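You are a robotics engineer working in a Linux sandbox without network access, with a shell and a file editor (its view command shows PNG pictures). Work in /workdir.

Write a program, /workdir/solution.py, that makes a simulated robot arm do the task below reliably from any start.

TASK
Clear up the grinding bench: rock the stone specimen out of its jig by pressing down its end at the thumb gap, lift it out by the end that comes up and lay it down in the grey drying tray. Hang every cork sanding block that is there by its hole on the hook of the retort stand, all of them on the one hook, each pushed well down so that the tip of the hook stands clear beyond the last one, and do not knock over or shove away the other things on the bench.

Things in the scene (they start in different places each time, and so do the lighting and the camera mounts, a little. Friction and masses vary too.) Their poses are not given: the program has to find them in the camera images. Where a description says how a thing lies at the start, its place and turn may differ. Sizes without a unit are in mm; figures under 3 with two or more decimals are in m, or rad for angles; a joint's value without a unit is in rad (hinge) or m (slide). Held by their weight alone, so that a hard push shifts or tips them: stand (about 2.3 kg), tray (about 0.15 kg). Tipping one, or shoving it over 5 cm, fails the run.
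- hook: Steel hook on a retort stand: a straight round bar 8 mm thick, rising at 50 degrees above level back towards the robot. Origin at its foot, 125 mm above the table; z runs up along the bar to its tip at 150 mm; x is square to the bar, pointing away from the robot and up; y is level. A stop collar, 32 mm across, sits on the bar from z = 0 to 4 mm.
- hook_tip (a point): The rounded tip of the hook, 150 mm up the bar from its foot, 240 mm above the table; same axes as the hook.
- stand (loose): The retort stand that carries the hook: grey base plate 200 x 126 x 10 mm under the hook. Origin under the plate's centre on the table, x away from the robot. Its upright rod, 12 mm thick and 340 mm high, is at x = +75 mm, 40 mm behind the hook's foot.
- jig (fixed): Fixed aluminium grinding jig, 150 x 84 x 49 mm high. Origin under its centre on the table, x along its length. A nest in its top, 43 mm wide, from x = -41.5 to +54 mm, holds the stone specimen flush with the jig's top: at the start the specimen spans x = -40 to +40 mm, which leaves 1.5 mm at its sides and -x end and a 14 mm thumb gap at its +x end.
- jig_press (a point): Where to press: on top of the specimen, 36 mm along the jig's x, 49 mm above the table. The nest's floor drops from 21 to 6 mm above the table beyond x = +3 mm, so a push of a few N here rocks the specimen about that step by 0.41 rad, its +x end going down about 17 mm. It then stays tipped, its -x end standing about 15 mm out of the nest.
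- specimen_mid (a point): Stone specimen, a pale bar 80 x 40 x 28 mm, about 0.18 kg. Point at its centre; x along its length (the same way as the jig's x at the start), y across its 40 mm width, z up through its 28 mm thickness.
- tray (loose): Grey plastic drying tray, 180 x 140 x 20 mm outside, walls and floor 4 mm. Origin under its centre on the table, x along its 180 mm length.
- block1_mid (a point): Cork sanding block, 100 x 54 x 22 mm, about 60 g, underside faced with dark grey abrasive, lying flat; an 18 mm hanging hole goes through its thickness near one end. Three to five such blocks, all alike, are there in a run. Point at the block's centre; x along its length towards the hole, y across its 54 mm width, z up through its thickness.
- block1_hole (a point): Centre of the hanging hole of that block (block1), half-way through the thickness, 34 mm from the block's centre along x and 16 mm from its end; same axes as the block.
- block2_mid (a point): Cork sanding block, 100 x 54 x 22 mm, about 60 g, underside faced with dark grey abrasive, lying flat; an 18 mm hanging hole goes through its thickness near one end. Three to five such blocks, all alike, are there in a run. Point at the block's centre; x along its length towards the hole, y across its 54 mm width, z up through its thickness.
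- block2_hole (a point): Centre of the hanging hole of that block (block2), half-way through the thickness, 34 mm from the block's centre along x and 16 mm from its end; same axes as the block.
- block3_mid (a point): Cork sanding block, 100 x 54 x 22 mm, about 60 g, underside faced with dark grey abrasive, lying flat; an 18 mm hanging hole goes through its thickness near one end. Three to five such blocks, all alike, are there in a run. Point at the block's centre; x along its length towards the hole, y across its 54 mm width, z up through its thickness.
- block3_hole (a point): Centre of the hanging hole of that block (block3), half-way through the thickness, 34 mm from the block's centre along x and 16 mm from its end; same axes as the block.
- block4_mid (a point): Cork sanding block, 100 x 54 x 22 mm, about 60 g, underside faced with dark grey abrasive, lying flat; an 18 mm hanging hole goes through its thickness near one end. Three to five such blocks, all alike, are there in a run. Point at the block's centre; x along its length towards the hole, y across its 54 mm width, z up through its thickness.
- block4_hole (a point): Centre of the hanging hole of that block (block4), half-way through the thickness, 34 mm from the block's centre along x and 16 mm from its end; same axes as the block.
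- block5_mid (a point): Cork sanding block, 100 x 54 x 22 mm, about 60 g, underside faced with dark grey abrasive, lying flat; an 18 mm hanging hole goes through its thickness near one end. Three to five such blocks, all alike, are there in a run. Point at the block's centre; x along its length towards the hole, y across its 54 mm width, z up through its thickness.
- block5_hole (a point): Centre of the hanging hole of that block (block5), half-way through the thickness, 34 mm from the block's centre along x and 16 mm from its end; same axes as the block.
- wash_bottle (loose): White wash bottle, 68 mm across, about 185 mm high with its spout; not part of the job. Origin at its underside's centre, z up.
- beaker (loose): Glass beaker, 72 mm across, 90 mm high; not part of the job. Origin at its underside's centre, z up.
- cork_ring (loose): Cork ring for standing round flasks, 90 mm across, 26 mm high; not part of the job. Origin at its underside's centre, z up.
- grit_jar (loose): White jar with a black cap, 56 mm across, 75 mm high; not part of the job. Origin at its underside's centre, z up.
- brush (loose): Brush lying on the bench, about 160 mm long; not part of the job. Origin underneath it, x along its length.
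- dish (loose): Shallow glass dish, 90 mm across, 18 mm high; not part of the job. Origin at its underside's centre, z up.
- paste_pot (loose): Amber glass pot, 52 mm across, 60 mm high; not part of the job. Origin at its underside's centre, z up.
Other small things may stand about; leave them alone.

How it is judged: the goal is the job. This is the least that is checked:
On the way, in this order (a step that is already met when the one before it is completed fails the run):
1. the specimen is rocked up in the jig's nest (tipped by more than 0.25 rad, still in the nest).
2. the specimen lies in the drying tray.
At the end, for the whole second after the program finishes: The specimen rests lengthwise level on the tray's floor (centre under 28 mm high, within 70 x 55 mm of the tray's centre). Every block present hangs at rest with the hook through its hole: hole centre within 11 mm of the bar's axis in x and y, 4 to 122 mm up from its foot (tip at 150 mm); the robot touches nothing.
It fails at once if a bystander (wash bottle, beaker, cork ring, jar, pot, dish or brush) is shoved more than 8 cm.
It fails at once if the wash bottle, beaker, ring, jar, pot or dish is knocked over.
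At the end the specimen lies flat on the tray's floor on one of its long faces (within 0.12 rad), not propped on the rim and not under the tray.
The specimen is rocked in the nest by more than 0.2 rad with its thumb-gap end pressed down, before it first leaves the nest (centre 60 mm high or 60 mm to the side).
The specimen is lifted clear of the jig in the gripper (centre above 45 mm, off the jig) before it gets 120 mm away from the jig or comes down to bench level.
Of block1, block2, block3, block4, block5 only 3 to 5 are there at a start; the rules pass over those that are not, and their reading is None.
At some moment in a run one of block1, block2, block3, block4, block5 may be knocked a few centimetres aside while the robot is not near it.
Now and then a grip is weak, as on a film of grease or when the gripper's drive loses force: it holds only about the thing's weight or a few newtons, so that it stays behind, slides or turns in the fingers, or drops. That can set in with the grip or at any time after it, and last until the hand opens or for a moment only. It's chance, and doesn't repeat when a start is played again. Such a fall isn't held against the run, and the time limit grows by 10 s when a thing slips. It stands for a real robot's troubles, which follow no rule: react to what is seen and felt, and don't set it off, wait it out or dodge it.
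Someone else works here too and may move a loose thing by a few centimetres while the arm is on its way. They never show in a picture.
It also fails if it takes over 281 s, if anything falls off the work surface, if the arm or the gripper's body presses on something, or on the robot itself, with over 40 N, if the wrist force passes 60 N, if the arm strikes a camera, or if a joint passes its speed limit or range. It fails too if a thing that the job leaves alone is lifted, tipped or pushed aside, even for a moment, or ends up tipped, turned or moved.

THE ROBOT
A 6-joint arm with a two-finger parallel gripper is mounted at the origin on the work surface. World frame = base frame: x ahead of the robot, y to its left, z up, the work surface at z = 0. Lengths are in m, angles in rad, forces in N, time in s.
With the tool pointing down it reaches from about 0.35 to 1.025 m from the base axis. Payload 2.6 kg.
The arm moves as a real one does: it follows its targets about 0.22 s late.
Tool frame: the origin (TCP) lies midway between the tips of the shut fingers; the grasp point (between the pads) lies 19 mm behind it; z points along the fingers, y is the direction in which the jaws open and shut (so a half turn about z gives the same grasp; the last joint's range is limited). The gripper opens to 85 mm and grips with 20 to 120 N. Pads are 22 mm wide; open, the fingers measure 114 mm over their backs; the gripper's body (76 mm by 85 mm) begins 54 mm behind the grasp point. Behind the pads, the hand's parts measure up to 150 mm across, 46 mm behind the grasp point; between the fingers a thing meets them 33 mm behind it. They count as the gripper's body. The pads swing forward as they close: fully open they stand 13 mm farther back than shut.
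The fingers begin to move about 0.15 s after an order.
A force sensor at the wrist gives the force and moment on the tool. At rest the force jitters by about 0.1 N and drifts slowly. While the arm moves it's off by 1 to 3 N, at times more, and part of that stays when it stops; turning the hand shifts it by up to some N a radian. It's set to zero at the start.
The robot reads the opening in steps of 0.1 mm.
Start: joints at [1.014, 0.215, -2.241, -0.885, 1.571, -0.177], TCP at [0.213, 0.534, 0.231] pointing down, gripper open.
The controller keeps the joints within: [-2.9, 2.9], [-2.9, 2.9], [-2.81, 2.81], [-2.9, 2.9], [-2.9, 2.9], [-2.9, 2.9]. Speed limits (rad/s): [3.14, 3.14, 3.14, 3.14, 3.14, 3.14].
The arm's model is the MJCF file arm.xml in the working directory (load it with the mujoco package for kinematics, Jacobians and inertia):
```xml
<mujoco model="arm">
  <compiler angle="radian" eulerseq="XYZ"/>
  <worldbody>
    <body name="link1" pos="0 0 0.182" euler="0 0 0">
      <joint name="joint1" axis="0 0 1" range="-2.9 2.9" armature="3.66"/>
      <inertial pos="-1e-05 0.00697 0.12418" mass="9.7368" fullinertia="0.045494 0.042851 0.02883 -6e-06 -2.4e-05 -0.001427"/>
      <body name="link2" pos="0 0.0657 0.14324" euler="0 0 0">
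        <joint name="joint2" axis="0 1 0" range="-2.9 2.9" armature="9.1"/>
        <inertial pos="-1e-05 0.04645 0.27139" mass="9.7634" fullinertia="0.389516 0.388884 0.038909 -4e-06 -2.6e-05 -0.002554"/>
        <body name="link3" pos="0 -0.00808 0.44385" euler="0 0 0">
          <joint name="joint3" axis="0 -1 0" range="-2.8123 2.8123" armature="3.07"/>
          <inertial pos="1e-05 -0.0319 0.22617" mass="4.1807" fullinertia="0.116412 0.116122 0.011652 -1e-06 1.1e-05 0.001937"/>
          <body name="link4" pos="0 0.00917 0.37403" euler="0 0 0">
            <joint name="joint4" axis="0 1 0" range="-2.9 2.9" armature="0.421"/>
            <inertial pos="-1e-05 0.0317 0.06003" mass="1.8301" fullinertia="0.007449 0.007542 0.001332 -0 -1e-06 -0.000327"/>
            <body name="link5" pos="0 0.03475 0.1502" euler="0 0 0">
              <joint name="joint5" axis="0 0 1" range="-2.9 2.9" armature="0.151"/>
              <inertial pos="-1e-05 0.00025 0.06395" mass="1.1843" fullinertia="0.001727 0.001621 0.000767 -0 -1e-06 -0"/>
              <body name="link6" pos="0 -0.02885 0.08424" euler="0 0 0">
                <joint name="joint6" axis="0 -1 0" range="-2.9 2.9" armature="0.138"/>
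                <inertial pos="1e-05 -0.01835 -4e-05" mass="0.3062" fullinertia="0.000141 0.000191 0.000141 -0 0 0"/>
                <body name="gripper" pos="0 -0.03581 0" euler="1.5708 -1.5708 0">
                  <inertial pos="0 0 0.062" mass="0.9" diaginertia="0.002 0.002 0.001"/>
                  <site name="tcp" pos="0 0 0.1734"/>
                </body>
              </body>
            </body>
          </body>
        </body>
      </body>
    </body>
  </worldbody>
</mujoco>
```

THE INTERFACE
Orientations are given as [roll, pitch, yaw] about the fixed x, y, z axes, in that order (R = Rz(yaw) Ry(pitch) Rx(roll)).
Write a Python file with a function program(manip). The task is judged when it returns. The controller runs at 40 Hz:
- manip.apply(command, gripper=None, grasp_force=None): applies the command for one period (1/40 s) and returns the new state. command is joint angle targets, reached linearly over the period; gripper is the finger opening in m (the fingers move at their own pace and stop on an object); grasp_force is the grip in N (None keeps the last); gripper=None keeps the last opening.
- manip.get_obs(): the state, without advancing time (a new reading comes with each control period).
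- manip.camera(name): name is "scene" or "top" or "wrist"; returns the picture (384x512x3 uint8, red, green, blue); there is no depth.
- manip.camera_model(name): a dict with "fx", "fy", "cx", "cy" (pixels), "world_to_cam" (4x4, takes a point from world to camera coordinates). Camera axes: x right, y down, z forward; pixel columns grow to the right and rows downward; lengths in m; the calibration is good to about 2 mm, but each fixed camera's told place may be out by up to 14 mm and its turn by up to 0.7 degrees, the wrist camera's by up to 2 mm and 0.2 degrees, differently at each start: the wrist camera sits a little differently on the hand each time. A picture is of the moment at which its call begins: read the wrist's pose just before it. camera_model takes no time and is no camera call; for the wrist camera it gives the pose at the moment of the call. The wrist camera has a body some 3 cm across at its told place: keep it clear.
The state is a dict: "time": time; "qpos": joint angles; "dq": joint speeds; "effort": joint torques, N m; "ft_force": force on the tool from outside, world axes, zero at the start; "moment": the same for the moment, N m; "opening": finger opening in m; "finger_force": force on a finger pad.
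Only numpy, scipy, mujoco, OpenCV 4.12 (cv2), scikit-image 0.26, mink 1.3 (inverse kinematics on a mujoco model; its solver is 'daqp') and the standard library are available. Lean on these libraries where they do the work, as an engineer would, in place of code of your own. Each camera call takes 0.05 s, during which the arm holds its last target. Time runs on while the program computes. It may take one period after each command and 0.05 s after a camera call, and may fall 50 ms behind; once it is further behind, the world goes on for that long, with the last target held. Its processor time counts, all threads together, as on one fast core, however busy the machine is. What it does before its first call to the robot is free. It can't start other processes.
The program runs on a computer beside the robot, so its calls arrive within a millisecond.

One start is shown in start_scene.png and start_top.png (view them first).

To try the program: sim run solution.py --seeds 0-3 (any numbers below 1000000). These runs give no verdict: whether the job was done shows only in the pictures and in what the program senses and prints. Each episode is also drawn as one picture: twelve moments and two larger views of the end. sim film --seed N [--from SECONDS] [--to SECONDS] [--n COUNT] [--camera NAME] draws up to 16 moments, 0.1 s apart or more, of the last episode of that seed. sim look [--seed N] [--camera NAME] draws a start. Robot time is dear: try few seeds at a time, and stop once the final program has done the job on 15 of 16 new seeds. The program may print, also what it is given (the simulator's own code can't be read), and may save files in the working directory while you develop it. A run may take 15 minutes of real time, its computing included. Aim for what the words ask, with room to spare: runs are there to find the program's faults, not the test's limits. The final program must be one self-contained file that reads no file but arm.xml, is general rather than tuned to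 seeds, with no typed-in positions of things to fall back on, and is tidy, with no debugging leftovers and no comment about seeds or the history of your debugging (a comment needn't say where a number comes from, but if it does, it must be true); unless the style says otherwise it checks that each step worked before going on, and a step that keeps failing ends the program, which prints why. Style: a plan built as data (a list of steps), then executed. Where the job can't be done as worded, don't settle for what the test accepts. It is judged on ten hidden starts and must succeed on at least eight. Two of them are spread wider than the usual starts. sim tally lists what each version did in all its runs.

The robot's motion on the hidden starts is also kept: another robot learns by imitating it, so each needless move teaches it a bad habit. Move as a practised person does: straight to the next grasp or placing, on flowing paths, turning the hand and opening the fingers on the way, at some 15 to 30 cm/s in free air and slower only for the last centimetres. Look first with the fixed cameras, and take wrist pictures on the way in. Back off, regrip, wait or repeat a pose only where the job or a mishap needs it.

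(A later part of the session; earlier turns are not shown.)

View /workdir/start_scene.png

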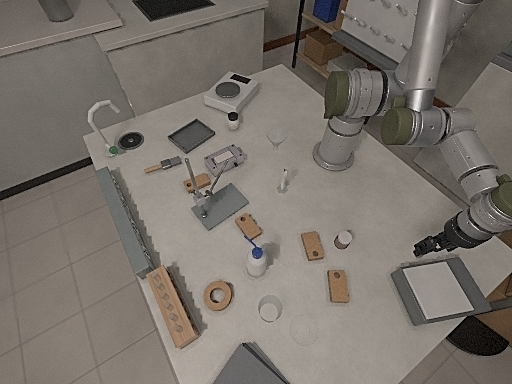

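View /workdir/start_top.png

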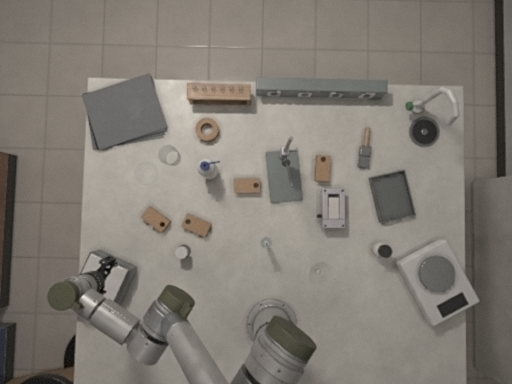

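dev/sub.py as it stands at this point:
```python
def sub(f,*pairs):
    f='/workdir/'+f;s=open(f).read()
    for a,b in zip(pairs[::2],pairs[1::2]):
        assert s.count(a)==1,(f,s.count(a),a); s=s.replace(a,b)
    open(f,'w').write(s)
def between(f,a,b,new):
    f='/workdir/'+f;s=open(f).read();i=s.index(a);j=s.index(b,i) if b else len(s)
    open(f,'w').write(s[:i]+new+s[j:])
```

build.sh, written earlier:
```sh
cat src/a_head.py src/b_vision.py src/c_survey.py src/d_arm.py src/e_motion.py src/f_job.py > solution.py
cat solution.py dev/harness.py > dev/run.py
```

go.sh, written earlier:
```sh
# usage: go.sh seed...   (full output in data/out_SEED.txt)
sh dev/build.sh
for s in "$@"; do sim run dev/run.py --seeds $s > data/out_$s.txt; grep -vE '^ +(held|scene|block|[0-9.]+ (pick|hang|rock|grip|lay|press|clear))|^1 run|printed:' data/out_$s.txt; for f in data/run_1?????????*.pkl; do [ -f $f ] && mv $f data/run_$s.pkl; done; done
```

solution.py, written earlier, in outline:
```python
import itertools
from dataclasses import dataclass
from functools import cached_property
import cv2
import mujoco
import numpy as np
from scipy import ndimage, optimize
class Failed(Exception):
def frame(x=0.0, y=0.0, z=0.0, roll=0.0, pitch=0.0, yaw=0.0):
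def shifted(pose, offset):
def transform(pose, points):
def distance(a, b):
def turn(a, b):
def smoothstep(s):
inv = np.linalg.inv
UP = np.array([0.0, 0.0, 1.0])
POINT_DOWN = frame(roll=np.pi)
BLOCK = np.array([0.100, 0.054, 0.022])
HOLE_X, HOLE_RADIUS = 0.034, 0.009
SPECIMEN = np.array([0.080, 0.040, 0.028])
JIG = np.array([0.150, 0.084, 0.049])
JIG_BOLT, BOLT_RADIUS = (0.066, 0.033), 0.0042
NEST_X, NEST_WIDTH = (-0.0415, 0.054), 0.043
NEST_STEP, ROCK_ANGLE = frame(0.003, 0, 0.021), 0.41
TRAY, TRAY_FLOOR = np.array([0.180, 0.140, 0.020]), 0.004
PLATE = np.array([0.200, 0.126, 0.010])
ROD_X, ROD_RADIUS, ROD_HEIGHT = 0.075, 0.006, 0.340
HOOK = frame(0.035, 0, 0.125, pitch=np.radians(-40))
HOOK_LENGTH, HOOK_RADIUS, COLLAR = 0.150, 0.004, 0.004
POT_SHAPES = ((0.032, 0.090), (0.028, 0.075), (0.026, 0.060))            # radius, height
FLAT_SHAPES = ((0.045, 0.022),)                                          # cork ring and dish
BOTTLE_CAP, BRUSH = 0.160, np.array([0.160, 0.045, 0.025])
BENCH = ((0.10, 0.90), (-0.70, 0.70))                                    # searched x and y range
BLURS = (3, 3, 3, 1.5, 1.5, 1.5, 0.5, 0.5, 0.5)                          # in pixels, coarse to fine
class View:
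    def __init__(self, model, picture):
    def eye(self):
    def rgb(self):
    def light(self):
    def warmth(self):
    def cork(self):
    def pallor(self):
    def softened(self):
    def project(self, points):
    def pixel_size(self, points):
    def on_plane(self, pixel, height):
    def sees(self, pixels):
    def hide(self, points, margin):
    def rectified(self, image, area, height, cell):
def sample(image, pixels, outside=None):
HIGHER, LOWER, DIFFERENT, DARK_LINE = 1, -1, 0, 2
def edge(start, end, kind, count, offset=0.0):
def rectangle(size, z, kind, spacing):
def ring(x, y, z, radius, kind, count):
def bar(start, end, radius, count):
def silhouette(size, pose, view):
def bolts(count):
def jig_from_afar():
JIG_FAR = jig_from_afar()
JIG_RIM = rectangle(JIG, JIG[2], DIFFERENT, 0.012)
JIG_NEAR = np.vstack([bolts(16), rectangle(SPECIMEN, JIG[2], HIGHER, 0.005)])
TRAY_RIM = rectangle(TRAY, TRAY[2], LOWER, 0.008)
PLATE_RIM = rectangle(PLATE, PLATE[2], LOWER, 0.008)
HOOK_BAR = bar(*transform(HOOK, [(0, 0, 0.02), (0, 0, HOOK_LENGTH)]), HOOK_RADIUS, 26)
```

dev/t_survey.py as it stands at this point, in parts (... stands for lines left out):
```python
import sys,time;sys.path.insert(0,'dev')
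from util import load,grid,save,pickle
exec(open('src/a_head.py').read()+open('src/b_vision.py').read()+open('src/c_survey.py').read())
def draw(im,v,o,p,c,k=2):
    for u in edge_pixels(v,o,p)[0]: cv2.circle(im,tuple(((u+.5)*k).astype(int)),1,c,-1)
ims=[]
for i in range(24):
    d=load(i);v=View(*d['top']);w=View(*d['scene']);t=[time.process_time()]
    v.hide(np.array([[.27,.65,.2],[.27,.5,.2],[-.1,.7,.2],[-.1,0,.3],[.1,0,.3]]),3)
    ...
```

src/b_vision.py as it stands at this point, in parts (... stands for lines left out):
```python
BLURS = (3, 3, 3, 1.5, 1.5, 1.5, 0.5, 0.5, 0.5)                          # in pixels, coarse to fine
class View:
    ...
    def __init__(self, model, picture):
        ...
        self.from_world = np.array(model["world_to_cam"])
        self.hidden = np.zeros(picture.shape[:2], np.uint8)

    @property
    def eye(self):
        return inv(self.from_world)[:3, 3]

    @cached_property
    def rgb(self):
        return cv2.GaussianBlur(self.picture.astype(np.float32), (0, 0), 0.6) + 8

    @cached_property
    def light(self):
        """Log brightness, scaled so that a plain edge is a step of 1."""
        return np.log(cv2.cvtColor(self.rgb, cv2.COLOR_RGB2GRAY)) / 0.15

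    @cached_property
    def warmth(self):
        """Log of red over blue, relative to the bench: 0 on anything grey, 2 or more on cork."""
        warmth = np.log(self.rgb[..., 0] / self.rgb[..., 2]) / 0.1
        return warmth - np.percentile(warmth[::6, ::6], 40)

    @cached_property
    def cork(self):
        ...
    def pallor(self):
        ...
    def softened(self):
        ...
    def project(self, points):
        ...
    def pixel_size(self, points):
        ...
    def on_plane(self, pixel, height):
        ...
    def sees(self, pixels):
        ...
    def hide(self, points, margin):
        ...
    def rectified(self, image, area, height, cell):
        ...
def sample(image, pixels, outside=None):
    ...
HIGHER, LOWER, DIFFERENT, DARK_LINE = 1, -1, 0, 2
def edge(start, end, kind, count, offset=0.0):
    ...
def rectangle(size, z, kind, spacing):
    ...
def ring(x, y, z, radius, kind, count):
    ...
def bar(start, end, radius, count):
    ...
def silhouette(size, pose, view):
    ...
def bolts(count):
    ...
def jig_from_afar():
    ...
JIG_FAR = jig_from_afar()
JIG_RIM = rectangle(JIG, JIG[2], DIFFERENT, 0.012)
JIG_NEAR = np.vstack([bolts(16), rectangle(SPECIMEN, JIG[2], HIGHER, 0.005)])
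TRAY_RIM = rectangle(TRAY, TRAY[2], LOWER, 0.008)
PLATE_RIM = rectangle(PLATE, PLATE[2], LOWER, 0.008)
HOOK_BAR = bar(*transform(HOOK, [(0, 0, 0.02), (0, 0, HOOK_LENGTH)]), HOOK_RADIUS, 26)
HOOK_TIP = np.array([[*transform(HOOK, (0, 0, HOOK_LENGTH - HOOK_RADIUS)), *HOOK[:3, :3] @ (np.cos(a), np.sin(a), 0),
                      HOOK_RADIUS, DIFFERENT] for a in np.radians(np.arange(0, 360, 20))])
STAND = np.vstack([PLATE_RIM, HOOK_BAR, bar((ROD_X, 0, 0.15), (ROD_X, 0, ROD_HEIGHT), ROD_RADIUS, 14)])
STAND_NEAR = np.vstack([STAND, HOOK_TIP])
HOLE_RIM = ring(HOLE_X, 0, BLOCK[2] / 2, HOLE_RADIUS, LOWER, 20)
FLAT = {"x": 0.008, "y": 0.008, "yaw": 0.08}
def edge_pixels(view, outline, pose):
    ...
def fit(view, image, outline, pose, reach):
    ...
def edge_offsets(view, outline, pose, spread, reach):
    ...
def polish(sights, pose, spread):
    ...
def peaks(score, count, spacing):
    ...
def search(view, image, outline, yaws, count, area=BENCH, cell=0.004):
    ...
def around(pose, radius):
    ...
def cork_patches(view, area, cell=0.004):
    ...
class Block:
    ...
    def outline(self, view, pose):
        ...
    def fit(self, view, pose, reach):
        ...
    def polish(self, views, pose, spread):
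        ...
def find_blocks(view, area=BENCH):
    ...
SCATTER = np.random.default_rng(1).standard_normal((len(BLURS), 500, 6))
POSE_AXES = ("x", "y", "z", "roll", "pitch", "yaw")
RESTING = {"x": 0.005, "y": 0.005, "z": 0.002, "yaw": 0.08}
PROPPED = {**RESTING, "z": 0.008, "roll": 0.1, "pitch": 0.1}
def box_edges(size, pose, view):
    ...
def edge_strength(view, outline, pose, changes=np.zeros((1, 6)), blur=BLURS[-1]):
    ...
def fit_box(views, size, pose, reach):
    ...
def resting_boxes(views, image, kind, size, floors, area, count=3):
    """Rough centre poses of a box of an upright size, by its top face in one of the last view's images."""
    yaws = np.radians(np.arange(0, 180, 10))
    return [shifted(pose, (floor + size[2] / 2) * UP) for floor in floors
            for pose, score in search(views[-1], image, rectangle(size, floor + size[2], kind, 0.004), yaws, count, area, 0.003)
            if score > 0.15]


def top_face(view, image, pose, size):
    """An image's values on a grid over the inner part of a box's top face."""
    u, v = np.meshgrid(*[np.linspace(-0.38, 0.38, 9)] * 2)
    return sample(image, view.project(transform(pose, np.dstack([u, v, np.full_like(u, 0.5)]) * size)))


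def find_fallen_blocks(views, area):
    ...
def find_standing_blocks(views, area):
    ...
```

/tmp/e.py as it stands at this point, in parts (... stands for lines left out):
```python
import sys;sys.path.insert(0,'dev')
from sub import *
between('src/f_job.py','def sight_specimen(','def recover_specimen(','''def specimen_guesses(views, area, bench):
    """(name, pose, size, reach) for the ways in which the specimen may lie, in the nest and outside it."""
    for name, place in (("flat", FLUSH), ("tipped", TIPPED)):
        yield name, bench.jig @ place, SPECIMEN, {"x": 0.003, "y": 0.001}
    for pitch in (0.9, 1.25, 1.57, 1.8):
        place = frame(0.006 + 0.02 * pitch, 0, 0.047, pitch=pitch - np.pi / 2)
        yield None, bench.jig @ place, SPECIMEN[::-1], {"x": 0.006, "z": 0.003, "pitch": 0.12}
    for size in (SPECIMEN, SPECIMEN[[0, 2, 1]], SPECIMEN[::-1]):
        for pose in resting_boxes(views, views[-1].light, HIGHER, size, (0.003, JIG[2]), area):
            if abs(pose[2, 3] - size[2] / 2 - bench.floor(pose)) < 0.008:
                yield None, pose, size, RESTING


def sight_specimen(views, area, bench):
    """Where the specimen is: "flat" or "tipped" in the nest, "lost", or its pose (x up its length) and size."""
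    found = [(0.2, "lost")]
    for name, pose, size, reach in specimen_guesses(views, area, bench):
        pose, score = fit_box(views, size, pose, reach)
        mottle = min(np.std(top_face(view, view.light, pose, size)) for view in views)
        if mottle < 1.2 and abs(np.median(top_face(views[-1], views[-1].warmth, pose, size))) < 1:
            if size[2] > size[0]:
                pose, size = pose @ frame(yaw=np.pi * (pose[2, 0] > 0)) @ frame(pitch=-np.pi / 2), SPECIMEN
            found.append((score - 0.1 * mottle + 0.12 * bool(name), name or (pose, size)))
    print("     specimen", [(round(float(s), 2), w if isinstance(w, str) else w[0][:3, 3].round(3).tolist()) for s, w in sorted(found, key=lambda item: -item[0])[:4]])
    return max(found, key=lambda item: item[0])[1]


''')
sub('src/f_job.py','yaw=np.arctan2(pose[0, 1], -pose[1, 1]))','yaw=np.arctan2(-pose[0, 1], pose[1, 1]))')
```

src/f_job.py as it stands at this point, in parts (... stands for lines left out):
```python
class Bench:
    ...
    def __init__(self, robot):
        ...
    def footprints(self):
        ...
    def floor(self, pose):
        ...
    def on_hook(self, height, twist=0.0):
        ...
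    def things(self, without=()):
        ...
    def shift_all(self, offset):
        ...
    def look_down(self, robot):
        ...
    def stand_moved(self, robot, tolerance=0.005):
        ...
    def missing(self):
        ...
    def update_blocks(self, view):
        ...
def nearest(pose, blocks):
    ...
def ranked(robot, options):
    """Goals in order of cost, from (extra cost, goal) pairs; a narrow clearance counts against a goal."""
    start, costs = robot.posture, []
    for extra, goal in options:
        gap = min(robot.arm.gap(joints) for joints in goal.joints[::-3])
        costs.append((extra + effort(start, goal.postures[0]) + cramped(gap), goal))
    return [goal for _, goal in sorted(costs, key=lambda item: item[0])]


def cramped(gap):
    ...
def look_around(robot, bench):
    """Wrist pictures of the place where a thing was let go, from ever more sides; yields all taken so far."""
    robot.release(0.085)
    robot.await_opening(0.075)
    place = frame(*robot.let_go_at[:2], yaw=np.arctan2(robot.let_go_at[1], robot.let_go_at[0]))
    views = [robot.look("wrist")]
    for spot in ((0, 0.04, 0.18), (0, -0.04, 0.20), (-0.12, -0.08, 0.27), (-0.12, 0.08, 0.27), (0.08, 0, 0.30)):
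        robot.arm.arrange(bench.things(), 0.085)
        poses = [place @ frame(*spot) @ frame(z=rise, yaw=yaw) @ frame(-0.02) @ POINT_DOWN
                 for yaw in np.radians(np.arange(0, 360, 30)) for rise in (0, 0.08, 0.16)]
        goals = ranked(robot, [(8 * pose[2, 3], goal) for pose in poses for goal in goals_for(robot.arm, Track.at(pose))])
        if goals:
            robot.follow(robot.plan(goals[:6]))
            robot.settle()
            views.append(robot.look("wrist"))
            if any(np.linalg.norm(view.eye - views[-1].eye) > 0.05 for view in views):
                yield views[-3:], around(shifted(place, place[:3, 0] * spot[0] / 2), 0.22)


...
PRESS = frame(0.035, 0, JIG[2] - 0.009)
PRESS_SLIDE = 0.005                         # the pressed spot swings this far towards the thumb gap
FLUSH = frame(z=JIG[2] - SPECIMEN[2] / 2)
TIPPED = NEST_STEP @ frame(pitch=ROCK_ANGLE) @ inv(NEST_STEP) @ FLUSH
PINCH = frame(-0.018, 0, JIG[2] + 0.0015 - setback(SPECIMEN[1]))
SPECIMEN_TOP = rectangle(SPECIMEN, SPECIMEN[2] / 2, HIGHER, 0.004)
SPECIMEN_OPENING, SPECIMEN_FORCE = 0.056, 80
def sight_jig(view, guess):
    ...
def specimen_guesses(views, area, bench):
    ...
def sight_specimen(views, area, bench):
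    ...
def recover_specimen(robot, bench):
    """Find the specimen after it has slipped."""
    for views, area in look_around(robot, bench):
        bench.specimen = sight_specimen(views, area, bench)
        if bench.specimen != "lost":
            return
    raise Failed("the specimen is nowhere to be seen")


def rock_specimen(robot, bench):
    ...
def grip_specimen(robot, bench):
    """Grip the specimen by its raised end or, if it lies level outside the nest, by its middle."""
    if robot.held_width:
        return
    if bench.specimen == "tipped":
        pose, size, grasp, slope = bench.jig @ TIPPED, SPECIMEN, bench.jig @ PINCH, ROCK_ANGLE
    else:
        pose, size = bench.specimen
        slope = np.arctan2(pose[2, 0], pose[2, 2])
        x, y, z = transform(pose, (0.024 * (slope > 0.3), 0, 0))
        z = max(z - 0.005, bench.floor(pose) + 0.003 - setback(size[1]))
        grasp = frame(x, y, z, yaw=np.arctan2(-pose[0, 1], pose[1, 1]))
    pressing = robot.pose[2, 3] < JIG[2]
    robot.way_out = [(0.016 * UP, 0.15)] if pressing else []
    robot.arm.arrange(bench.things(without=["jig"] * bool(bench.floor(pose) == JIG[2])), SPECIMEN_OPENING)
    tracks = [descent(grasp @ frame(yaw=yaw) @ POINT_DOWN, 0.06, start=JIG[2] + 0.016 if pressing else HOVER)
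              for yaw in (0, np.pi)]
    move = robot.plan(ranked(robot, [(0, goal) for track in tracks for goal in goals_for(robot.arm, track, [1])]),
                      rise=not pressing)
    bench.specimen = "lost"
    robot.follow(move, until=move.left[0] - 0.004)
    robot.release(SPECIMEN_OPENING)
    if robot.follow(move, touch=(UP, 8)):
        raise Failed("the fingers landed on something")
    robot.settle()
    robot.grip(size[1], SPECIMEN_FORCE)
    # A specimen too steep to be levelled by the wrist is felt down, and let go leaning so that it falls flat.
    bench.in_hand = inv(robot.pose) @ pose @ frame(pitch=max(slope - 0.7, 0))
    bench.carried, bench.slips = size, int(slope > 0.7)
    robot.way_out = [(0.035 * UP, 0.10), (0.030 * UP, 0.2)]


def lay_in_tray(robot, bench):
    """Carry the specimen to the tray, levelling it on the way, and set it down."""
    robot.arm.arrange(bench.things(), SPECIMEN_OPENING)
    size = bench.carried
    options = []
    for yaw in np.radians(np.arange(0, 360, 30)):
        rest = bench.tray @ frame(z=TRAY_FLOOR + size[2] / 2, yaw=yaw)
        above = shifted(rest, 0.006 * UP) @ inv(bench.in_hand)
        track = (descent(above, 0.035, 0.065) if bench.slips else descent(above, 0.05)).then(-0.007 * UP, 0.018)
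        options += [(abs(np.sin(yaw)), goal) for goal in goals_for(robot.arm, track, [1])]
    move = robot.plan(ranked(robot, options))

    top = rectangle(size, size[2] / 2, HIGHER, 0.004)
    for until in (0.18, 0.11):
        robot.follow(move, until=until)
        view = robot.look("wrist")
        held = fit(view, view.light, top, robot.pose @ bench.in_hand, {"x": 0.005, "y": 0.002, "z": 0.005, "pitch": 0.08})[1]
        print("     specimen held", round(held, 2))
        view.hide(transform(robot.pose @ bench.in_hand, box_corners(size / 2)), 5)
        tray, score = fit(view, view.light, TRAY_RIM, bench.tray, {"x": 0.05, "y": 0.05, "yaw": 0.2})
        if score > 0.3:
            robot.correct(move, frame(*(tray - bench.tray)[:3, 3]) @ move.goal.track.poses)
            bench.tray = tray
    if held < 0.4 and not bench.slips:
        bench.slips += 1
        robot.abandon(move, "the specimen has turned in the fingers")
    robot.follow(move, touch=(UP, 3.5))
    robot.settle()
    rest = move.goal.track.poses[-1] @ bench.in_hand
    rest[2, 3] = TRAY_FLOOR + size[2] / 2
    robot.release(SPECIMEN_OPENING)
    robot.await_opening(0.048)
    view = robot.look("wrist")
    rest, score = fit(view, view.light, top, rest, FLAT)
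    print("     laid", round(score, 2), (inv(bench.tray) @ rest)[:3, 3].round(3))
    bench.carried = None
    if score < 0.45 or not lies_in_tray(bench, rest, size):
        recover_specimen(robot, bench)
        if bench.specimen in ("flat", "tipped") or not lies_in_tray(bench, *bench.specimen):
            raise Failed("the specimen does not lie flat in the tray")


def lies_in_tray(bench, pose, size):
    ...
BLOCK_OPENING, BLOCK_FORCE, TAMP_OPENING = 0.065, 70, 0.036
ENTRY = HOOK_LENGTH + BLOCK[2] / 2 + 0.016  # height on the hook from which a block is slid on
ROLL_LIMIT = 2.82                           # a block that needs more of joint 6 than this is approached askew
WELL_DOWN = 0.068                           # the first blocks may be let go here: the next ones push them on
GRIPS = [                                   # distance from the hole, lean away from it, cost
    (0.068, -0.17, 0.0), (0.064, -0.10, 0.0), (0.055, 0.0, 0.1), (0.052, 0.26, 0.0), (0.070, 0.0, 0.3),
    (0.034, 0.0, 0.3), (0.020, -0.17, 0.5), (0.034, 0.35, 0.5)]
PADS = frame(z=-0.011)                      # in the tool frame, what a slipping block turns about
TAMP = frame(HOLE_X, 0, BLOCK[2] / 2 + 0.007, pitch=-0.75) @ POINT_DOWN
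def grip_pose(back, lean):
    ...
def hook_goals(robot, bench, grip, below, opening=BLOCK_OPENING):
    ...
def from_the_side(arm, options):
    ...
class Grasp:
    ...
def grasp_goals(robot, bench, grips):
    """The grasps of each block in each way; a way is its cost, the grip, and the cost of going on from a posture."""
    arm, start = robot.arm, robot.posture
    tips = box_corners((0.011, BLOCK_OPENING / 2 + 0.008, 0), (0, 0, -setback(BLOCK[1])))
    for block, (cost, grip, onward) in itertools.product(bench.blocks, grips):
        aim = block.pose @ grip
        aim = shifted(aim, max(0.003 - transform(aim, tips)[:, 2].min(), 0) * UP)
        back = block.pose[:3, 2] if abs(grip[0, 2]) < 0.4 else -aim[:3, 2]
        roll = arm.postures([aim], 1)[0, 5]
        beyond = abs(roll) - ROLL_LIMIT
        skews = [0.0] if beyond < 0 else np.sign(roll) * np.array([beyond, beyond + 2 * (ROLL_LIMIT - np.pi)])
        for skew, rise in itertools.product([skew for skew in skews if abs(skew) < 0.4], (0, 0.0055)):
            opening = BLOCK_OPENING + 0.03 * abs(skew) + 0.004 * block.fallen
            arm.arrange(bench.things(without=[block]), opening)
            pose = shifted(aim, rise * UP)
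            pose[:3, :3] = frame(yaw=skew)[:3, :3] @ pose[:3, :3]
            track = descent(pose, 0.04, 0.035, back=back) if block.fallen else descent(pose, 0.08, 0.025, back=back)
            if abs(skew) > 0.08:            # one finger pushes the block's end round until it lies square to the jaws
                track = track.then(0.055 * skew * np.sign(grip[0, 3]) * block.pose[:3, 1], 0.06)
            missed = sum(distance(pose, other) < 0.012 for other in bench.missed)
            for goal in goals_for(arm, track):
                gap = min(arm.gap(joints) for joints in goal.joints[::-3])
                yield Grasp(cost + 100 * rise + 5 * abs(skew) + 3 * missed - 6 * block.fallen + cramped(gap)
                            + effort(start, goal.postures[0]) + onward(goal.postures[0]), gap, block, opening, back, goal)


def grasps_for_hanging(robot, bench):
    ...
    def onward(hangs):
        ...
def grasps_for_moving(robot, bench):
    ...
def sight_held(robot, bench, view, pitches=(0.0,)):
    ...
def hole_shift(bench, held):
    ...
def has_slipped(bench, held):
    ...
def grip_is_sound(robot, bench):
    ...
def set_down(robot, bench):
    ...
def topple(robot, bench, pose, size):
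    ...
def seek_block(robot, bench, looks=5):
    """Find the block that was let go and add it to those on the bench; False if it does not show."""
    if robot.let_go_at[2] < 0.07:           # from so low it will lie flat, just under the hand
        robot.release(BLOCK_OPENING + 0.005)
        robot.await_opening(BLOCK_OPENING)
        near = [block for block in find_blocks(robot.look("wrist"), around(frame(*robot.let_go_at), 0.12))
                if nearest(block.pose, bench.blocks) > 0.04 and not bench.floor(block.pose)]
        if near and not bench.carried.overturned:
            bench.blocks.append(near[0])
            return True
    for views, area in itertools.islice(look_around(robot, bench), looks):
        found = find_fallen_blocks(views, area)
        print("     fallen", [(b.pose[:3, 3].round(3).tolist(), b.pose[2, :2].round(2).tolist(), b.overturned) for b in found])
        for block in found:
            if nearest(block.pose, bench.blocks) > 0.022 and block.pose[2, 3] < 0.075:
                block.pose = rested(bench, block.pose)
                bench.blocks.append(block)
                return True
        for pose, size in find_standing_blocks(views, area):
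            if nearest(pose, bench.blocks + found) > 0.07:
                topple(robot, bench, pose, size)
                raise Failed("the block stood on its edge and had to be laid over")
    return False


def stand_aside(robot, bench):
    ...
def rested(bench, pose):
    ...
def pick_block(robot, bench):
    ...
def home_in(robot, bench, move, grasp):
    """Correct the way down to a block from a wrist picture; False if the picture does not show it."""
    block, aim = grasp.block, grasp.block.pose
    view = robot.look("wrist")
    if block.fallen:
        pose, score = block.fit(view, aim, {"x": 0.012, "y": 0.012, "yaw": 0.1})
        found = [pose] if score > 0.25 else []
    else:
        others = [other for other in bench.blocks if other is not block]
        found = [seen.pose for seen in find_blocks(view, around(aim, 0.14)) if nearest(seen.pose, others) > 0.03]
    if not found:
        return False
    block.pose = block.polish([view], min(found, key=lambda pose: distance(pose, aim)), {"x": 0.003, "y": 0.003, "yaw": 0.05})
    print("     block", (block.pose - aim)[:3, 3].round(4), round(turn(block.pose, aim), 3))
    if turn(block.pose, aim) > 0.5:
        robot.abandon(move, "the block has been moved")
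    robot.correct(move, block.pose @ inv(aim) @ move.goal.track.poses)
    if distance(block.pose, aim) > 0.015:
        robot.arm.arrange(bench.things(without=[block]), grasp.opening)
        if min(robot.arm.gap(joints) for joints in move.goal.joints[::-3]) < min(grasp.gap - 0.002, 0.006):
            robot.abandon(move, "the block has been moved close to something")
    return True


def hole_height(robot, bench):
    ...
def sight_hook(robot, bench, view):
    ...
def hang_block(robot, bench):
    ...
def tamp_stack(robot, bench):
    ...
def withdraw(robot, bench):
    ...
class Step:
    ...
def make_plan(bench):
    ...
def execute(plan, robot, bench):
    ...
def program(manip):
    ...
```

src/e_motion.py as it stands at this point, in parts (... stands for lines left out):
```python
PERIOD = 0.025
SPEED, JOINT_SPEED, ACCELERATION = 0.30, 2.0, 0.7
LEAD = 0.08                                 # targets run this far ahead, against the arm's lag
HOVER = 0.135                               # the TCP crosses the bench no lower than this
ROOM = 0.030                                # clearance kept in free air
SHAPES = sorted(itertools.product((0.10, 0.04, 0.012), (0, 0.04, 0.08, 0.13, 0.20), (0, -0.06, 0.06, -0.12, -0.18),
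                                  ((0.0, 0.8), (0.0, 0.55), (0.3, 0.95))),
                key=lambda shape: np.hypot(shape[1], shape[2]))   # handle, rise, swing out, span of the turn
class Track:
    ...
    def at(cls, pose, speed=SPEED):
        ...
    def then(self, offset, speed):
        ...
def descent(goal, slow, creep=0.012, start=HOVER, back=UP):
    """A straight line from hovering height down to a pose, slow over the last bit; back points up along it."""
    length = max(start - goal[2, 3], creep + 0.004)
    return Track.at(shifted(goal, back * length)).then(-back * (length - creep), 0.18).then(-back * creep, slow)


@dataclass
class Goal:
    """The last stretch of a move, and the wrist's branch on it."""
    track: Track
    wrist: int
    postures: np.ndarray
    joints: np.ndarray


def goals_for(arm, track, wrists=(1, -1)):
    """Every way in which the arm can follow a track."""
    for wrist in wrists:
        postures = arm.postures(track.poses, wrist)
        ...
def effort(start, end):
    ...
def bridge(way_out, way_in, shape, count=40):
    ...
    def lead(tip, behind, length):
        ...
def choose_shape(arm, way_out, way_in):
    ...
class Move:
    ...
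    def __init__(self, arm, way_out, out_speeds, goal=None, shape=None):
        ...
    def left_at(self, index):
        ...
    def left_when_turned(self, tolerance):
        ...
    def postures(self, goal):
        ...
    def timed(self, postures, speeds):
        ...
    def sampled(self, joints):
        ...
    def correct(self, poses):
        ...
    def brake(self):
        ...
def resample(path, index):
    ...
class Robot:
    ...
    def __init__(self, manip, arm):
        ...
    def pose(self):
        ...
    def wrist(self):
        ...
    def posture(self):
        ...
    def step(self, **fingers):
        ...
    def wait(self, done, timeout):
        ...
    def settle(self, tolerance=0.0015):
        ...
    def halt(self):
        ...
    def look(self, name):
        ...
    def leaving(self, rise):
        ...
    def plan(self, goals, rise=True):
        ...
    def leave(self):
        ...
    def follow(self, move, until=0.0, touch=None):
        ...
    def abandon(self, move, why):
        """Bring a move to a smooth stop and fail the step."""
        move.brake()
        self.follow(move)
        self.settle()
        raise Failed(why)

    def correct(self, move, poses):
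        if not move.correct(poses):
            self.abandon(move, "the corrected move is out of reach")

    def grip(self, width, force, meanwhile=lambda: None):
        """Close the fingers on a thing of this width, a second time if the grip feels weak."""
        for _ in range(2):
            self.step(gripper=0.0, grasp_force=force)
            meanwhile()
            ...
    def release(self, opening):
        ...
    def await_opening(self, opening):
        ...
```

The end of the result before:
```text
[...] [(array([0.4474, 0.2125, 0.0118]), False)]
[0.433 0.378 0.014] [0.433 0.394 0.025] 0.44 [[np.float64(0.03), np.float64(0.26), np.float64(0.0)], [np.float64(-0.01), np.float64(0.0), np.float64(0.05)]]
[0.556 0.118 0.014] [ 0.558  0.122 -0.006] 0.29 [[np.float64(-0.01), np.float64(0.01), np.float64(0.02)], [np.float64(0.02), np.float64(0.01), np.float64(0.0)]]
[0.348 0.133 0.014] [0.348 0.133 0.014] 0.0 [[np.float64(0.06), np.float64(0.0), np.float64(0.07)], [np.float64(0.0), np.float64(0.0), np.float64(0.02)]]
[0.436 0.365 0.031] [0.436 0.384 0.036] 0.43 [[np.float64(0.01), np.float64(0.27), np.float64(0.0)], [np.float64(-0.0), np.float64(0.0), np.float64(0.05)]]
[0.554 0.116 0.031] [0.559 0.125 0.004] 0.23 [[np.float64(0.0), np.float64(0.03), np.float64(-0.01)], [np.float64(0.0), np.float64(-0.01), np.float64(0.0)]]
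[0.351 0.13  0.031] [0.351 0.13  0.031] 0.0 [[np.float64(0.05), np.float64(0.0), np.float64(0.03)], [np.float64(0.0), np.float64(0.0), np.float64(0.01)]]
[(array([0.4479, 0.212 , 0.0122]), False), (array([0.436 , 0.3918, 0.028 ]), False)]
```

```bash
cd /workdir && export OMP_NUM_THREADS=1 OPENBLAS_NUM_THREADS=1 && cat > /tmp/e.py <<'E'
import sys;sys.path.insert(0,'dev')
from sub import *
sub('src/b_vision.py','''    @cached_property
    def softened(''','''    @cached_property
    def stone(self):
        """High on the specimen: it is about as bright as the bench, but warmer than that and than metal."""
        return self.light + 5 * np.clip(cv2.blur(self.warmth, (3, 3)), -0.6, 0.3) - 4 * self.cork

    @cached_property
    def softened(''')
sub('src/f_job.py','views[-1].light, HIGHER, size, (0.003, JIG[2]), area):','views[-1].stone, HIGHER, size, (0.003, JIG[2]), area, 5):',
'''        if mottle < 1.2 and abs(np.median(top_face(views[-1], views[-1].warmth, pose, size))) < 1:''',
'''        warmth = np.median([top_face(view, view.warmth, pose, size) for view in views[-2:]])
        if mottle < 1.2 and -0.15 < warmth < 1:''',
'''((0, 0.04, 0.18), (0, -0.04, 0.20), (-0.12, -0.08, 0.27), (-0.12, 0.08, 0.27), (0.08, 0, 0.30))''','''((0, 0.04, 0.20), (0, -0.04, 0.20), (-0.12, -0.04, 0.27), (-0.12, 0.04, 0.27), (0.08, 0, 0.30))''',
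'@ frame(-0.02) @ POINT_DOWN\n                 for yaw in np.radians(np.arange(0, 360, 30)) for rise','@ frame(-0.06) @ POINT_DOWN\n                 for yaw in np.radians(np.arange(0, 360, 30)) for rise',
'''            if nearest(block.pose, bench.blocks) > 0.022 and block.pose[2, 3] < 0.075:''','''            if block.pose[2, 3] < 0.075 and not any(distance(block.pose, other.pose) < 0.03 and turn(block.pose, other.pose) < 0.4
                                                    for other in bench.blocks):''')
E
python /tmp/e.py; sh dev/build.sh; python dev/t_spec.py
```

```text
13f (10.2, 11.2) want .60 -.13
     specimen [(0.2, 'lost'), (0.12, [0.559, -0.209, 0.027]), (0.08, [0.483, -0.102, 0.021]), (-0.0, [0.584, -0.164, 0.043])]
13f (10.2, 11.2, 12.2) want .60 -.13
     specimen [(0.26, [0.555, -0.221, 0.022]), (0.2, 'lost'), (0.19, [0.48, -0.036, 0.011]), (0.18, [0.556, -0.154, 0.019])]
13f (15.9, 17.4, 18.6) want .60 -.13
     specimen [(0.36, [0.602, -0.13, 0.01]), (0.22, [0.56, -0.153, 0.008]), (0.21, [0.595, -0.131, 0.016]), (0.21, [0.48, -0.042, 0.016])]
13f (25.7, 27) want .51 -.125
     specimen [(0.2, 'lost'), (-0.0, [0.628, -0.354, 0.047]), (-0.0, [0.632, -0.355, 0.047])]
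13f (25.7, 27, 28.3) want .51 -.125
     specimen [(0.2, 'lost'), (0.19, [0.468, -0.032, 0.008]), (-0.0, [0.632, -0.355, 0.047]), (-0.08, [0.575, -0.261, 0.023])]
13f (28.3, 30, 31.6) want .51 -.125
     specimen [(0.32, [0.512, -0.127, 0.047]), (0.2, 'lost'), (0.04, [0.532, -0.134, 0.029]), (-0.03, [0.648, -0.072, 0.017])]
13f (40, 41.3) want .47 -.13
     specimen [(0.54, [0.472, -0.13, 0.016]), (0.24, [0.559, -0.121, 0.026]), (0.23, [0.475, -0.125, 0.015]), (0.2, 'lost')]
5
     specimen [(0.22, [0.476, -0.308, 0.017]), (0.2, 'lost'), (0.19, [0.466, -0.412, 0.003]), (0.01, [0.477, -0.316, 0.049])]
6
     specimen [(0.5, 'flat'), (0.46, 'tipped'), (0.41, [0.365, -0.302, 0.034]), (0.24, [0.37, -0.303, 0.049])]
13a
     specimen [(0.37, 'tipped'), (0.37, [0.607, -0.347, 0.055]), (0.33, 'flat'), (0.32, [0.611, -0.349, 0.053])]
22a
     specimen [(0.36, [0.431, -0.274, 0.044]), (0.2, 'lost'), (0.18, [0.442, -0.275, 0.041]), (-0.03, [0.44, -0.275, 0.096])]
[(array([0.4474, 0.2125, 0.0118]), False)]
[(array([0.4479, 0.212 , 0.0122]), False), (array([0.436 , 0.3918, 0.028 ]), False)]
```

```bash
cd /workdir && export OMP_NUM_THREADS=1 OPENBLAS_NUM_THREADS=1 && cat > /tmp/e.py <<'E'
import sys;sys.path.insert(0,'dev')
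from sub import *
sub('src/b_vision.py','def top_face(','''def faintest_side(views, pose, size):
    """The edge strength of the least distinct side of a box's top face, each side in the view that shows it best."""
    rim = rectangle(size, size[2] / 2, DIFFERENT, 0.002)
    sides = [rim[rim[:, 3:6] @ way > 0.9] for way in ((1, 0, 0), (0, 1, 0), (-1, 0, 0), (0, -1, 0))]
    nudges = np.eye(6)[:2].repeat(5, axis=0) * np.tile(np.linspace(-0.002, 0.002, 5), 2)[:, None]
    return min(max(edge_strength(view, side, pose, nudges).max() for view in views) for side in sides)


def top_face(''')
sub('src/f_job.py','''        if mottle < 1.2 and -0.15 < warmth < 1:
''','''        if mottle < 1.2 and -0.15 < warmth < 1:
            if score > .18: print("        ", name, pose[:3, 3].round(3), round(score, 2), round(mottle, 2), round(faintest_side(views, pose, size), 2))
''')
E
python /tmp/e.py; sh dev/build.sh; python dev/t_spec.py | grep -v specimen
```

```text
13f (10.2, 11.2) want .60 -.13
         None [ 0.559 -0.209  0.027] 0.21 0.87 0.0
13f (10.2, 11.2, 12.2) want .60 -.13
         None [ 0.48  -0.036  0.011] 0.21 0.23 -0.13
         None [ 0.556 -0.154  0.019] 0.25 0.64 0.0
         None [ 0.555 -0.221  0.022] 0.31 0.47 0.46
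13f (15.9, 17.4, 18.6) want .60 -.13
         None [ 0.602 -0.13   0.01 ] 0.36 0.05 0.32
         None [ 0.48  -0.042  0.016] 0.21 0.0 0.0
         None [ 0.556 -0.153  0.019] 0.18 0.29 0.0
         None [ 0.595 -0.131  0.016] 0.22 0.04 0.0
         None [ 0.56  -0.153  0.008] 0.24 0.23 0.0
13f (25.7, 27) want .51 -.125
13f (25.7, 27, 28.3) want .51 -.125
         None [ 0.468 -0.032  0.008] 0.2 0.14 -0.04
13f (28.3, 30, 31.6) want .51 -.125
         None [ 0.512 -0.127  0.047] 0.32 0.04 0.15
13f (40, 41.3) want .47 -.13
         None [ 0.472 -0.13   0.016] 0.55 0.08 0.63
         None [ 0.475 -0.125  0.015] 0.24 0.07 -0.06
         None [ 0.406 -0.131  0.022] 0.19 0.08 -0.09
         None [ 0.559 -0.121  0.026] 0.27 0.28 -0.03
5
         None [ 0.476 -0.308  0.017] 0.23 0.09 0.23
         None [ 0.466 -0.412  0.003] 0.2 0.13 0.0
6
         flat [ 0.366 -0.298  0.035] 0.43 0.48 0.54
         tipped [ 0.365 -0.298  0.032] 0.4 0.57 0.46
         None [ 0.37  -0.303  0.049] 0.25 0.19 -0.07
         None [ 0.365 -0.302  0.034] 0.42 0.08 0.2
13a
         flat [ 0.59  -0.34   0.035] 0.32 1.06 0.09
         tipped [ 0.589 -0.341  0.039] 0.31 0.57 0.12
         None [ 0.611 -0.349  0.053] 0.32 0.09 0.0
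         None [ 0.631 -0.354  0.037] 0.35 0.83 0.0
         None [ 0.615 -0.35   0.034] 0.27 0.87 0.0
         None [ 0.607 -0.347  0.055] 0.42 0.56 0.47
22a
         None [ 0.431 -0.274  0.044] 0.37 0.05 0.44
         None [ 0.442 -0.275  0.041] 0.19 0.1 0.33
[(array([0.4474, 0.2125, 0.0118]), False)]
[(array([0.4479, 0.212 , 0.0122]), False), (array([0.436 , 0.3918, 0.028 ]), False)]
```

```bash
cd /workdir && export OMP_NUM_THREADS=1 OPENBLAS_NUM_THREADS=1 && cat > /tmp/e.py <<'E'
import sys;sys.path.insert(0,'dev')
from sub import *
between('src/f_job.py','    for pitch in (0.9, 1.25, 1.57, 1.8):','    for size in (SPECIMEN, SPECIMEN[[0, 2, 1]], SPECIMEN[::-1])','''    leaning = {"x": 0.006, "z": 0.003, "pitch": 0.12}
    for x, pitch in ((0.015, -0.37), (-0.004, 0.5)):
        yield None, bench.jig @ frame(x, 0, 0.048, pitch=pitch), SPECIMEN, leaning
    for x, pitch in ((0.024, -0.65), (0.031, -0.3), (0.037, 0.0), (0.042, 0.25)):
        yield None, bench.jig @ frame(x, 0, 0.047, pitch=pitch), SPECIMEN[::-1], leaning
''')
between('src/f_job.py','''    found = [(0.2, "lost")]''','''    print("     specimen", [''','''    found = [(0.15, "lost")]
    for name, pose, size, reach in specimen_guesses(views, area, bench):
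        pose, score = fit_box(views, size, pose, reach)
        mottle = min(np.std(top_face(view, view.light, pose, size)) for view in views)
        warmth = np.median([top_face(view, view.warmth, pose, size) for view in views[-2:]])
        if mottle < (1.2 if name else 0.4) and -0.15 < warmth < 1 and faintest_side(views, pose, size) > 0.08:
            if size[2] > size[0]:
                pose, size = pose @ frame(yaw=np.pi * (pose[2, 0] > 0)) @ frame(pitch=-np.pi / 2), SPECIMEN
            pose = pose @ frame(yaw=np.pi * (pose[2, 0] < 0))
            found.append((score + 0.08 * bool(name), name or (pose, size)))
''')
sub('src/f_job.py','''        if bench.specimen != "lost":
            return
    raise Failed("the specimen is nowhere''','''        if bench.specimen == "tipped" and bench.missed:
            bench.specimen = "flat"         # it could not be gripped so, and needs pressing again
        if bench.specimen != "lost":
            return
    raise Failed("the specimen is nowhere''',
'''    bench.specimen = "lost"
    robot.follow(move, until=move.left[0] - 0.004)''','''    bench.specimen, robot.let_go_at = "lost", pose[:3, 3]
    bench.missed.append(grasp)
    robot.follow(move, until=move.left[0] - 0.004)''',
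'''    robot.grip(size[1], SPECIMEN_FORCE)
''','''    robot.grip(size[1], SPECIMEN_FORCE)
    bench.missed.clear()
''')
E
python /tmp/e.py; sh dev/build.sh; python dev/t_spec.py; grep -n "def lay_in_tray" -A48 src/f_job.py; grep -h "specimen held" data/out_*.txt
```

```text
13f (10.2, 11.2) want .60 -.13
     specimen [(0.15, 'lost'), (0.0, [0.6, -0.133, 0.017])]
13f (10.2, 11.2, 12.2) want .60 -.13
     specimen [(0.15, 'lost'), (0.0, [0.601, -0.134, 0.017])]
13f (15.9, 17.4, 18.6) want .60 -.13
     specimen [(0.36, [0.602, -0.13, 0.01]), (0.15, 'lost')]
13f (25.7, 27) want .51 -.125
     specimen [(0.15, 'lost')]
13f (25.7, 27, 28.3) want .51 -.125
     specimen [(0.15, 'lost')]
13f (28.3, 30, 31.6) want .51 -.125
     specimen [(0.32, [0.512, -0.127, 0.047]), (0.15, 'lost')]
13f (40, 41.3) want .47 -.13
     specimen [(0.55, [0.472, -0.13, 0.016]), (0.15, 'lost')]
5
     specimen [(0.23, [0.476, -0.308, 0.017]), (0.15, 'lost'), (0.03, [0.477, -0.316, 0.049])]
6
     specimen [(0.51, 'flat'), (0.48, 'tipped'), (0.45, [0.364, -0.301, 0.031]), (0.15, 'lost')]
13a
     specimen [(0.4, 'flat'), (0.39, 'tipped'), (0.15, 'lost')]
22a
     specimen [(0.27, [0.431, -0.274, 0.041]), (0.21, [0.443, -0.275, 0.041]), (0.15, 'lost')]
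[(array([0.4474, 0.2125, 0.0118]), False)]
[(array([0.4479, 0.212 , 0.0122]), False), (array([0.436 , 0.3918, 0.028 ]), False)]
264:def lay_in_tray(robot, bench):
265-    """Carry the specimen to the tray, levelling it on the way, and set it down."""
266-    robot.arm.arrange(bench.things(), SPECIMEN_OPENING)
267-    size = bench.carried
268-    options = []
269-    for yaw in np.radians(np.arange(0, 360, 30)):
270-        rest = bench.tray @ frame(z=TRAY_FLOOR + size[2] / 2, yaw=yaw)
271-        above = shifted(rest, 0.006 * UP) @ inv(bench.in_hand)
272-        track = (descent(above, 0.035, 0.065) if bench.slips else descent(above, 0.05)).then(-0.007 * UP, 0.018)
273-        options += [(abs(np.sin(yaw)), goal) for goal in goals_for(robot.arm, track, [1])]
274-    move = robot.plan(ranked(robot, options))
275-
276-    top = rectangle(size, size[2] / 2, HIGHER, 0.004)
277-    for until in (0.18, 0.11):
278-        robot.follow(move, until=until)
279-        view = robot.look("wrist")
280-        held = fit(view, view.light, top, robot.pose @ bench.in_hand, {"x": 0.005, "y": 0.002, "z": 0.005, "pitch": 0.08})[1]
281-        print("     specimen held", round(held, 2))
282-        view.hide(transform(robot.pose @ bench.in_hand, box_corners(size / 2)), 5)
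283-        tray, score = fit(view, view.light, TRAY_RIM, bench.tray, {"x": 0.05, "y": 0.05, "yaw": 0.2})
284-        if score > 0.3:
285-            robot.correct(move, frame(*(tray - bench.tray)[:3, 3]) @ move.goal.track.poses)
286-            bench.tray = tray
287-    if held < 0.4 and not bench.slips:
288-        bench.slips += 1
289-        robot.abandon(move, "the specimen has turned in the fingers")
290-    robot.follow(move, touch=(UP, 3.5))
291-    robot.settle()
292-    rest = move.goal.track.poses[-1] @ bench.in_hand
293-    rest[2, 3] = TRAY_FLOOR + size[2] / 2
294-    robot.release(SPECIMEN_OPENING)
295-    robot.await_opening(0.048)
296-    view = robot.look("wrist")
297-    rest, score = fit(view, view.light, top, rest, FLAT)
298-    print("     laid", round(score, 2), (inv(bench.tray) @ rest)[:3, 3].round(3))
299-    bench.carried = None
300-    if score < 0.45 or not lies_in_tray(bench, rest, size):
301-        recover_specimen(robot, bench)
302-        if bench.specimen in ("flat", "tipped") or not lies_in_tray(bench, *bench.specimen):
303-            raise Failed("the specimen does not lie flat in the tray")
304-
305-
306-def lies_in_tray(bench, pose, size):
307-    return abs(pose[2, 0]) < 0.1 and covers([(bench.tray, TRAY)], -0.004)(transform(pose, box_corners(size / 2))).all()
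308-
309-
310-# ---------------------------------------------------------------- the blocks
311-
312-BLOCK_OPENING, BLOCK_FORCE, TAMP_OPENING = 0.065, 70, 0.036
         specimen held 0.21
         specimen held 0.19
         specimen held 0.14
         specimen held 0.0
         specimen held 0.0
```

```bash
cd /workdir && export OMP_NUM_THREADS=1 OPENBLAS_NUM_THREADS=1 && cat > /tmp/t.py <<'E'
import sys,pickle;sys.path.insert(0,'.')
from solution import *
arm=Arm();top=rectangle(SPECIMEN,.014,HIGHER,.004)
for s in (1,2,3,4,7,17):
    log,pics=pickle.load(open(f'data/run_{s}.pkl','rb'))
    W=[p for p in pics if p['name']=='wrist'];held=inv(arm.pose(W[4]['obs']['qpos']))@W[4]['fits'][0][2]
    for p in W[2:4]:
        v=View(p['model'],p['im']);T=arm.pose(p['obs']['qpos'])
        for h,c in finger_boxes(p['obs']['opening']): v.hide(transform(T,box_corners(h,c)),2)
        print(s,[[round(fit(v,im,top,T@PADS@frame(pitch=a)@inv(PADS)@held,{"x": 0.005, "y": 0.002, "z": 0.005, "pitch": 0.08})[1],2) for a in (0,.3,.6,1)] for im in (v.light,v.stone)])
E
python /tmp/t.py
```

```text
1 [[0.51, 0.39, 0.23, 0.16], [0.37, 0.38, 0.21, 0.18]]
1 [[0.59, 0.57, 0.22, 0.19], [0.63, 0.6, 0.32, 0.23]]
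2 [[0.46, 0.28, 0.29, 0.11], [0.55, 0.44, 0.35, 0.24]]
2 [[0.66, 0.67, 0.38, 0.2], [0.74, 0.7, 0.44, 0.26]]
3 [[0.64, 0.57, 0.33, 0.28], [0.45, 0.35, 0.28, 0.22]]
3 [[0.71, 0.67, 0.35, 0.32], [0.64, 0.57, 0.34, 0.32]]
4 [[0.36, 0.23, 0.26, 0.26], [0.47, 0.39, 0.3, 0.33]]
4 [[0.59, 0.4, 0.33, 0.29], [0.68, 0.57, 0.4, 0.32]]
7 [[0.41, 0.33, 0.26, 0.23], [0.39, 0.33, 0.26, 0.26]]
7 [[0.57, 0.45, 0.27, 0.28], [0.59, 0.49, 0.31, 0.34]]
17 [[0.46, 0.23, 0.11, 0.19], [0.53, 0.49, 0.34, 0.23]]
17 [[0.55, 0.52, 0.18, 0.19], [0.6, 0.58, 0.26, 0.23]]
```

```bash
cd /workdir && export OMP_NUM_THREADS=1 OPENBLAS_NUM_THREADS=1 && cat > /tmp/e.py <<'E'
import sys;sys.path.insert(0,'dev')
from sub import *
between('src/f_job.py','    top = rectangle(size, size[2] / 2, HIGHER, 0.004)\n    for until in (0.18','    robot.follow(move, touch=(UP, 3.5))\n    robot.settle()\n    rest','''    top = rectangle(size, size[2] / 2, HIGHER, 0.004)
    for until in (0.18, 0.11):
        robot.follow(move, until=until)
        view, carried = robot.look("wrist"), robot.pose @ bench.in_hand
        held, plainness = fit(view, view.stone, top, carried, {"x": 0.008, "y": 0.002, "z": 0.010, "pitch": 0.2})
        view.hide(transform(carried, box_corners(size / 2)), 5)
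        tray, score = fit(view, view.light, TRAY_RIM, bench.tray, {"x": 0.05, "y": 0.05, "yaw": 0.2})
        if score > 0.3:
            aim, bench.tray = bench.tray, tray
            robot.arm.arrange(bench.things(), SPECIMEN_OPENING)
            robot.correct(move, frame(*(tray - aim)[:3, 3]) @ move.goal.track.poses, check=True)
    sag = -transform(inv(carried) @ held, box_corners(size / 2 * (1, 1, 0)))[:, 2].min()
    print("     specimen held", round(plainness, 2), round(sag, 4))
    if (plainness < 0.45 or sag > 0.012) and not bench.slips:
        bench.slips += 1
        robot.abandon(move, "the specimen has turned in the fingers")
''')
sub('src/f_job.py','descent(above, 0.05)).then','descent(above, 0.06, 0.018)).then',
'''    robot.correct(move, block.pose @ inv(aim) @ move.goal.track.poses)
    if distance(block.pose, aim) > 0.015:
        robot.arm.arrange(bench.things(without=[block]), grasp.opening)
        if min(robot.arm.gap(joints) for joints in move.goal.joints[::-3]) < min(grasp.gap - 0.002, 0.006):
            robot.abandon(move, "the block has been moved close to something")
''','''    robot.arm.arrange(bench.things(without=[block]), grasp.opening)
    robot.correct(move, block.pose @ inv(aim) @ move.goal.track.poses, check=True)
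''',
'''        gap = min(robot.arm.gap(joints) for joints in goal.joints[::-3])
        costs.append((extra + effort(start, goal.postures[0]) + cramped(gap), goal))''','''        costs.append((extra + effort(start, goal.postures[0]) + cramped(goal.gap(robot.arm)), goal))''',
'gap = min(arm.gap(joints) for joints in goal.joints[::-3])','gap = goal.gap(arm)')
sub('src/e_motion.py','''    joints: np.ndarray


def goals_for''','''    joints: np.ndarray

    def gap(self, arm):
        return min(arm.gap(joints) for joints in self.joints[::-3])


def goals_for''','''    def correct(self, move, poses):
        if not move.correct(poses):
            self.abandon(move, "the corrected move is out of reach")
''','''    def correct(self, move, poses, check=False):
        """Redirect a running move; with check, not if a large change takes it close to something."""
        was = move.goal
        if not move.correct(poses):
            self.abandon(move, "the corrected move is out of reach")
        if check and distance(poses[-1], was.track.poses[-1]) > 0.016 and move.goal.gap(self.arm) < 0.008:
            self.abandon(move, "it has been moved close to something")
''')
E
python /tmp/e.py; sh dev/go.sh 100 101 102 103
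```

```text
seed 100: ran (40.37 s, 1.24 s of it while the program computed)
  peaks (forces smoothed over 0.04 s; joint_speed as a share of its limit): {'wrist_N': 7.82, 'joint_speed': 0.64}; upsets: ['block5 knocked at 8.1 s']
         specimen held 0.55 0.0011
         laid 0.73 [ 0.005 -0.001  0.018]
         gap 0.04 False 1
         hook [0.0022 0.0028 0.    ] 0.43 0.47
         hung 0.0688 0.015 False 1 [-0.22  1.01 -2.36 -2.37  1.75 -0.29]
         gap 0.0236 False 1
         hung 0.0644 0.037 False 1 [-0.21  0.95 -2.37 -2.25  1.73 -0.27]
         gap 0.0234 False 1
         hung 0.0674 0.059 False 1 [-0.21  0.94 -2.38 -2.25  1.73 -0.27]
    Done: the specimen is in the tray and 3 blocks are on the hook.
seed 100 drawn, picture: /workdir/pics/film_44_100.png
seed 101: ran (44.8 s, 1.45 s of it while the program computed)
  peaks (forces smoothed over 0.04 s; joint_speed as a share of its limit): {'wrist_N': 13.77, 'joint_speed': 0.64}; upsets: ['block2 knocked at 33.4 s']
         specimen held 0.65 0.0022
         laid 0.78 [-0.006 -0.001  0.018]
         gap 0.0197 False -1
         hook [0.003  0.0005 0.    ] 0.51 0.54
         hung 0.0361 0.015 False -1 [-0.44  0.55 -1.83  1.45 -2.01  2.63]
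         gap 0.0182 False 1
         hung 0.0643 0.037 False -1 [-0.28  0.66 -1.55  1.93 -1.81 -2.79]
         gap 0.0171 False 1
         hung 0.0603 0.059 False -1 [-0.34  0.67 -1.58  1.9  -1.77  2.77]
    Done: the specimen is in the tray and 3 blocks are on the hook.
seed 101 drawn, picture: /workdir/pics/film_45_101.png
seed 102: ran (4.06 s, 0.77 s of it while the program computed)
  peaks (forces smoothed over 0.04 s; joint_speed as a share of its limit): {'wrist_N': 62.62, 'joint_speed': 0.63}
    3.1 s, rock the specimen: the jig is not under the hand
    3.3 s, rock the specimen: the hand met something
    3.4 s, rock the specimen: the hand met something
    3.7 s, rock the specimen: the hand met something
    4.0 s, rock the specimen: the hand met something
    Giving up: cannot rock the specimen.
seed 102 drawn, picture: /workdir/pics/film_46_102.png
seed 103: ran (59.29 s, 2.39 s of it while the program computed)
  peaks (forces smoothed over 0.04 s; joint_speed as a share of its limit): {'wrist_N': 20.86, 'joint_speed': 0.65}; upsets: ['tray was moved 18 mm at 8.0 s', 'block4 knocked at 23.4 s']
         specimen held 0.27 0.0088
    9.3 s, lay the specimen in the tray: the specimen has turned in the fingers
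         specimen held 0.6 0.0012
         laid 0.2 [-0.009  0.01   0.018]
         specimen [(0.57, [0.44, -0.488, 0.01]), (0.15, 'lost')]
         gap 0.0285 False 1
         hook [0.0059 0.0041 0.    ] 0.57 0.63
         hung 0.0361 0.015 False -1 [-0.13  0.64 -1.63  1.51 -1.87  2.75]
         gap 0.0197 False 1
         hung 0.0644 0.037 False 1 [-0.03  1.07 -2.46 -2.54  1.71  0.13]
         gap 0.0126 False 1
         hung 0.0675 0.059 False 1 [-0.02  1.06 -2.46 -2.55  1.69  0.17]
         gap 0.009 True 1
    45.8 s, pick block 4: the block first had to be moved into the open
         fallen []
         fallen [([0.439, 0.305, 0.01], [-0.07, -0.08], False)]
         gap 0.0111 False 1
         hung 0.0827 0.081 False 1 [-0.03  1.04 -2.5  -2.56  1.69  0.17]
    Done: the specimen is in the tray and 4 blocks are on the hook.
seed 103 drawn, picture: /workdir/pics/film_47_103.png
```

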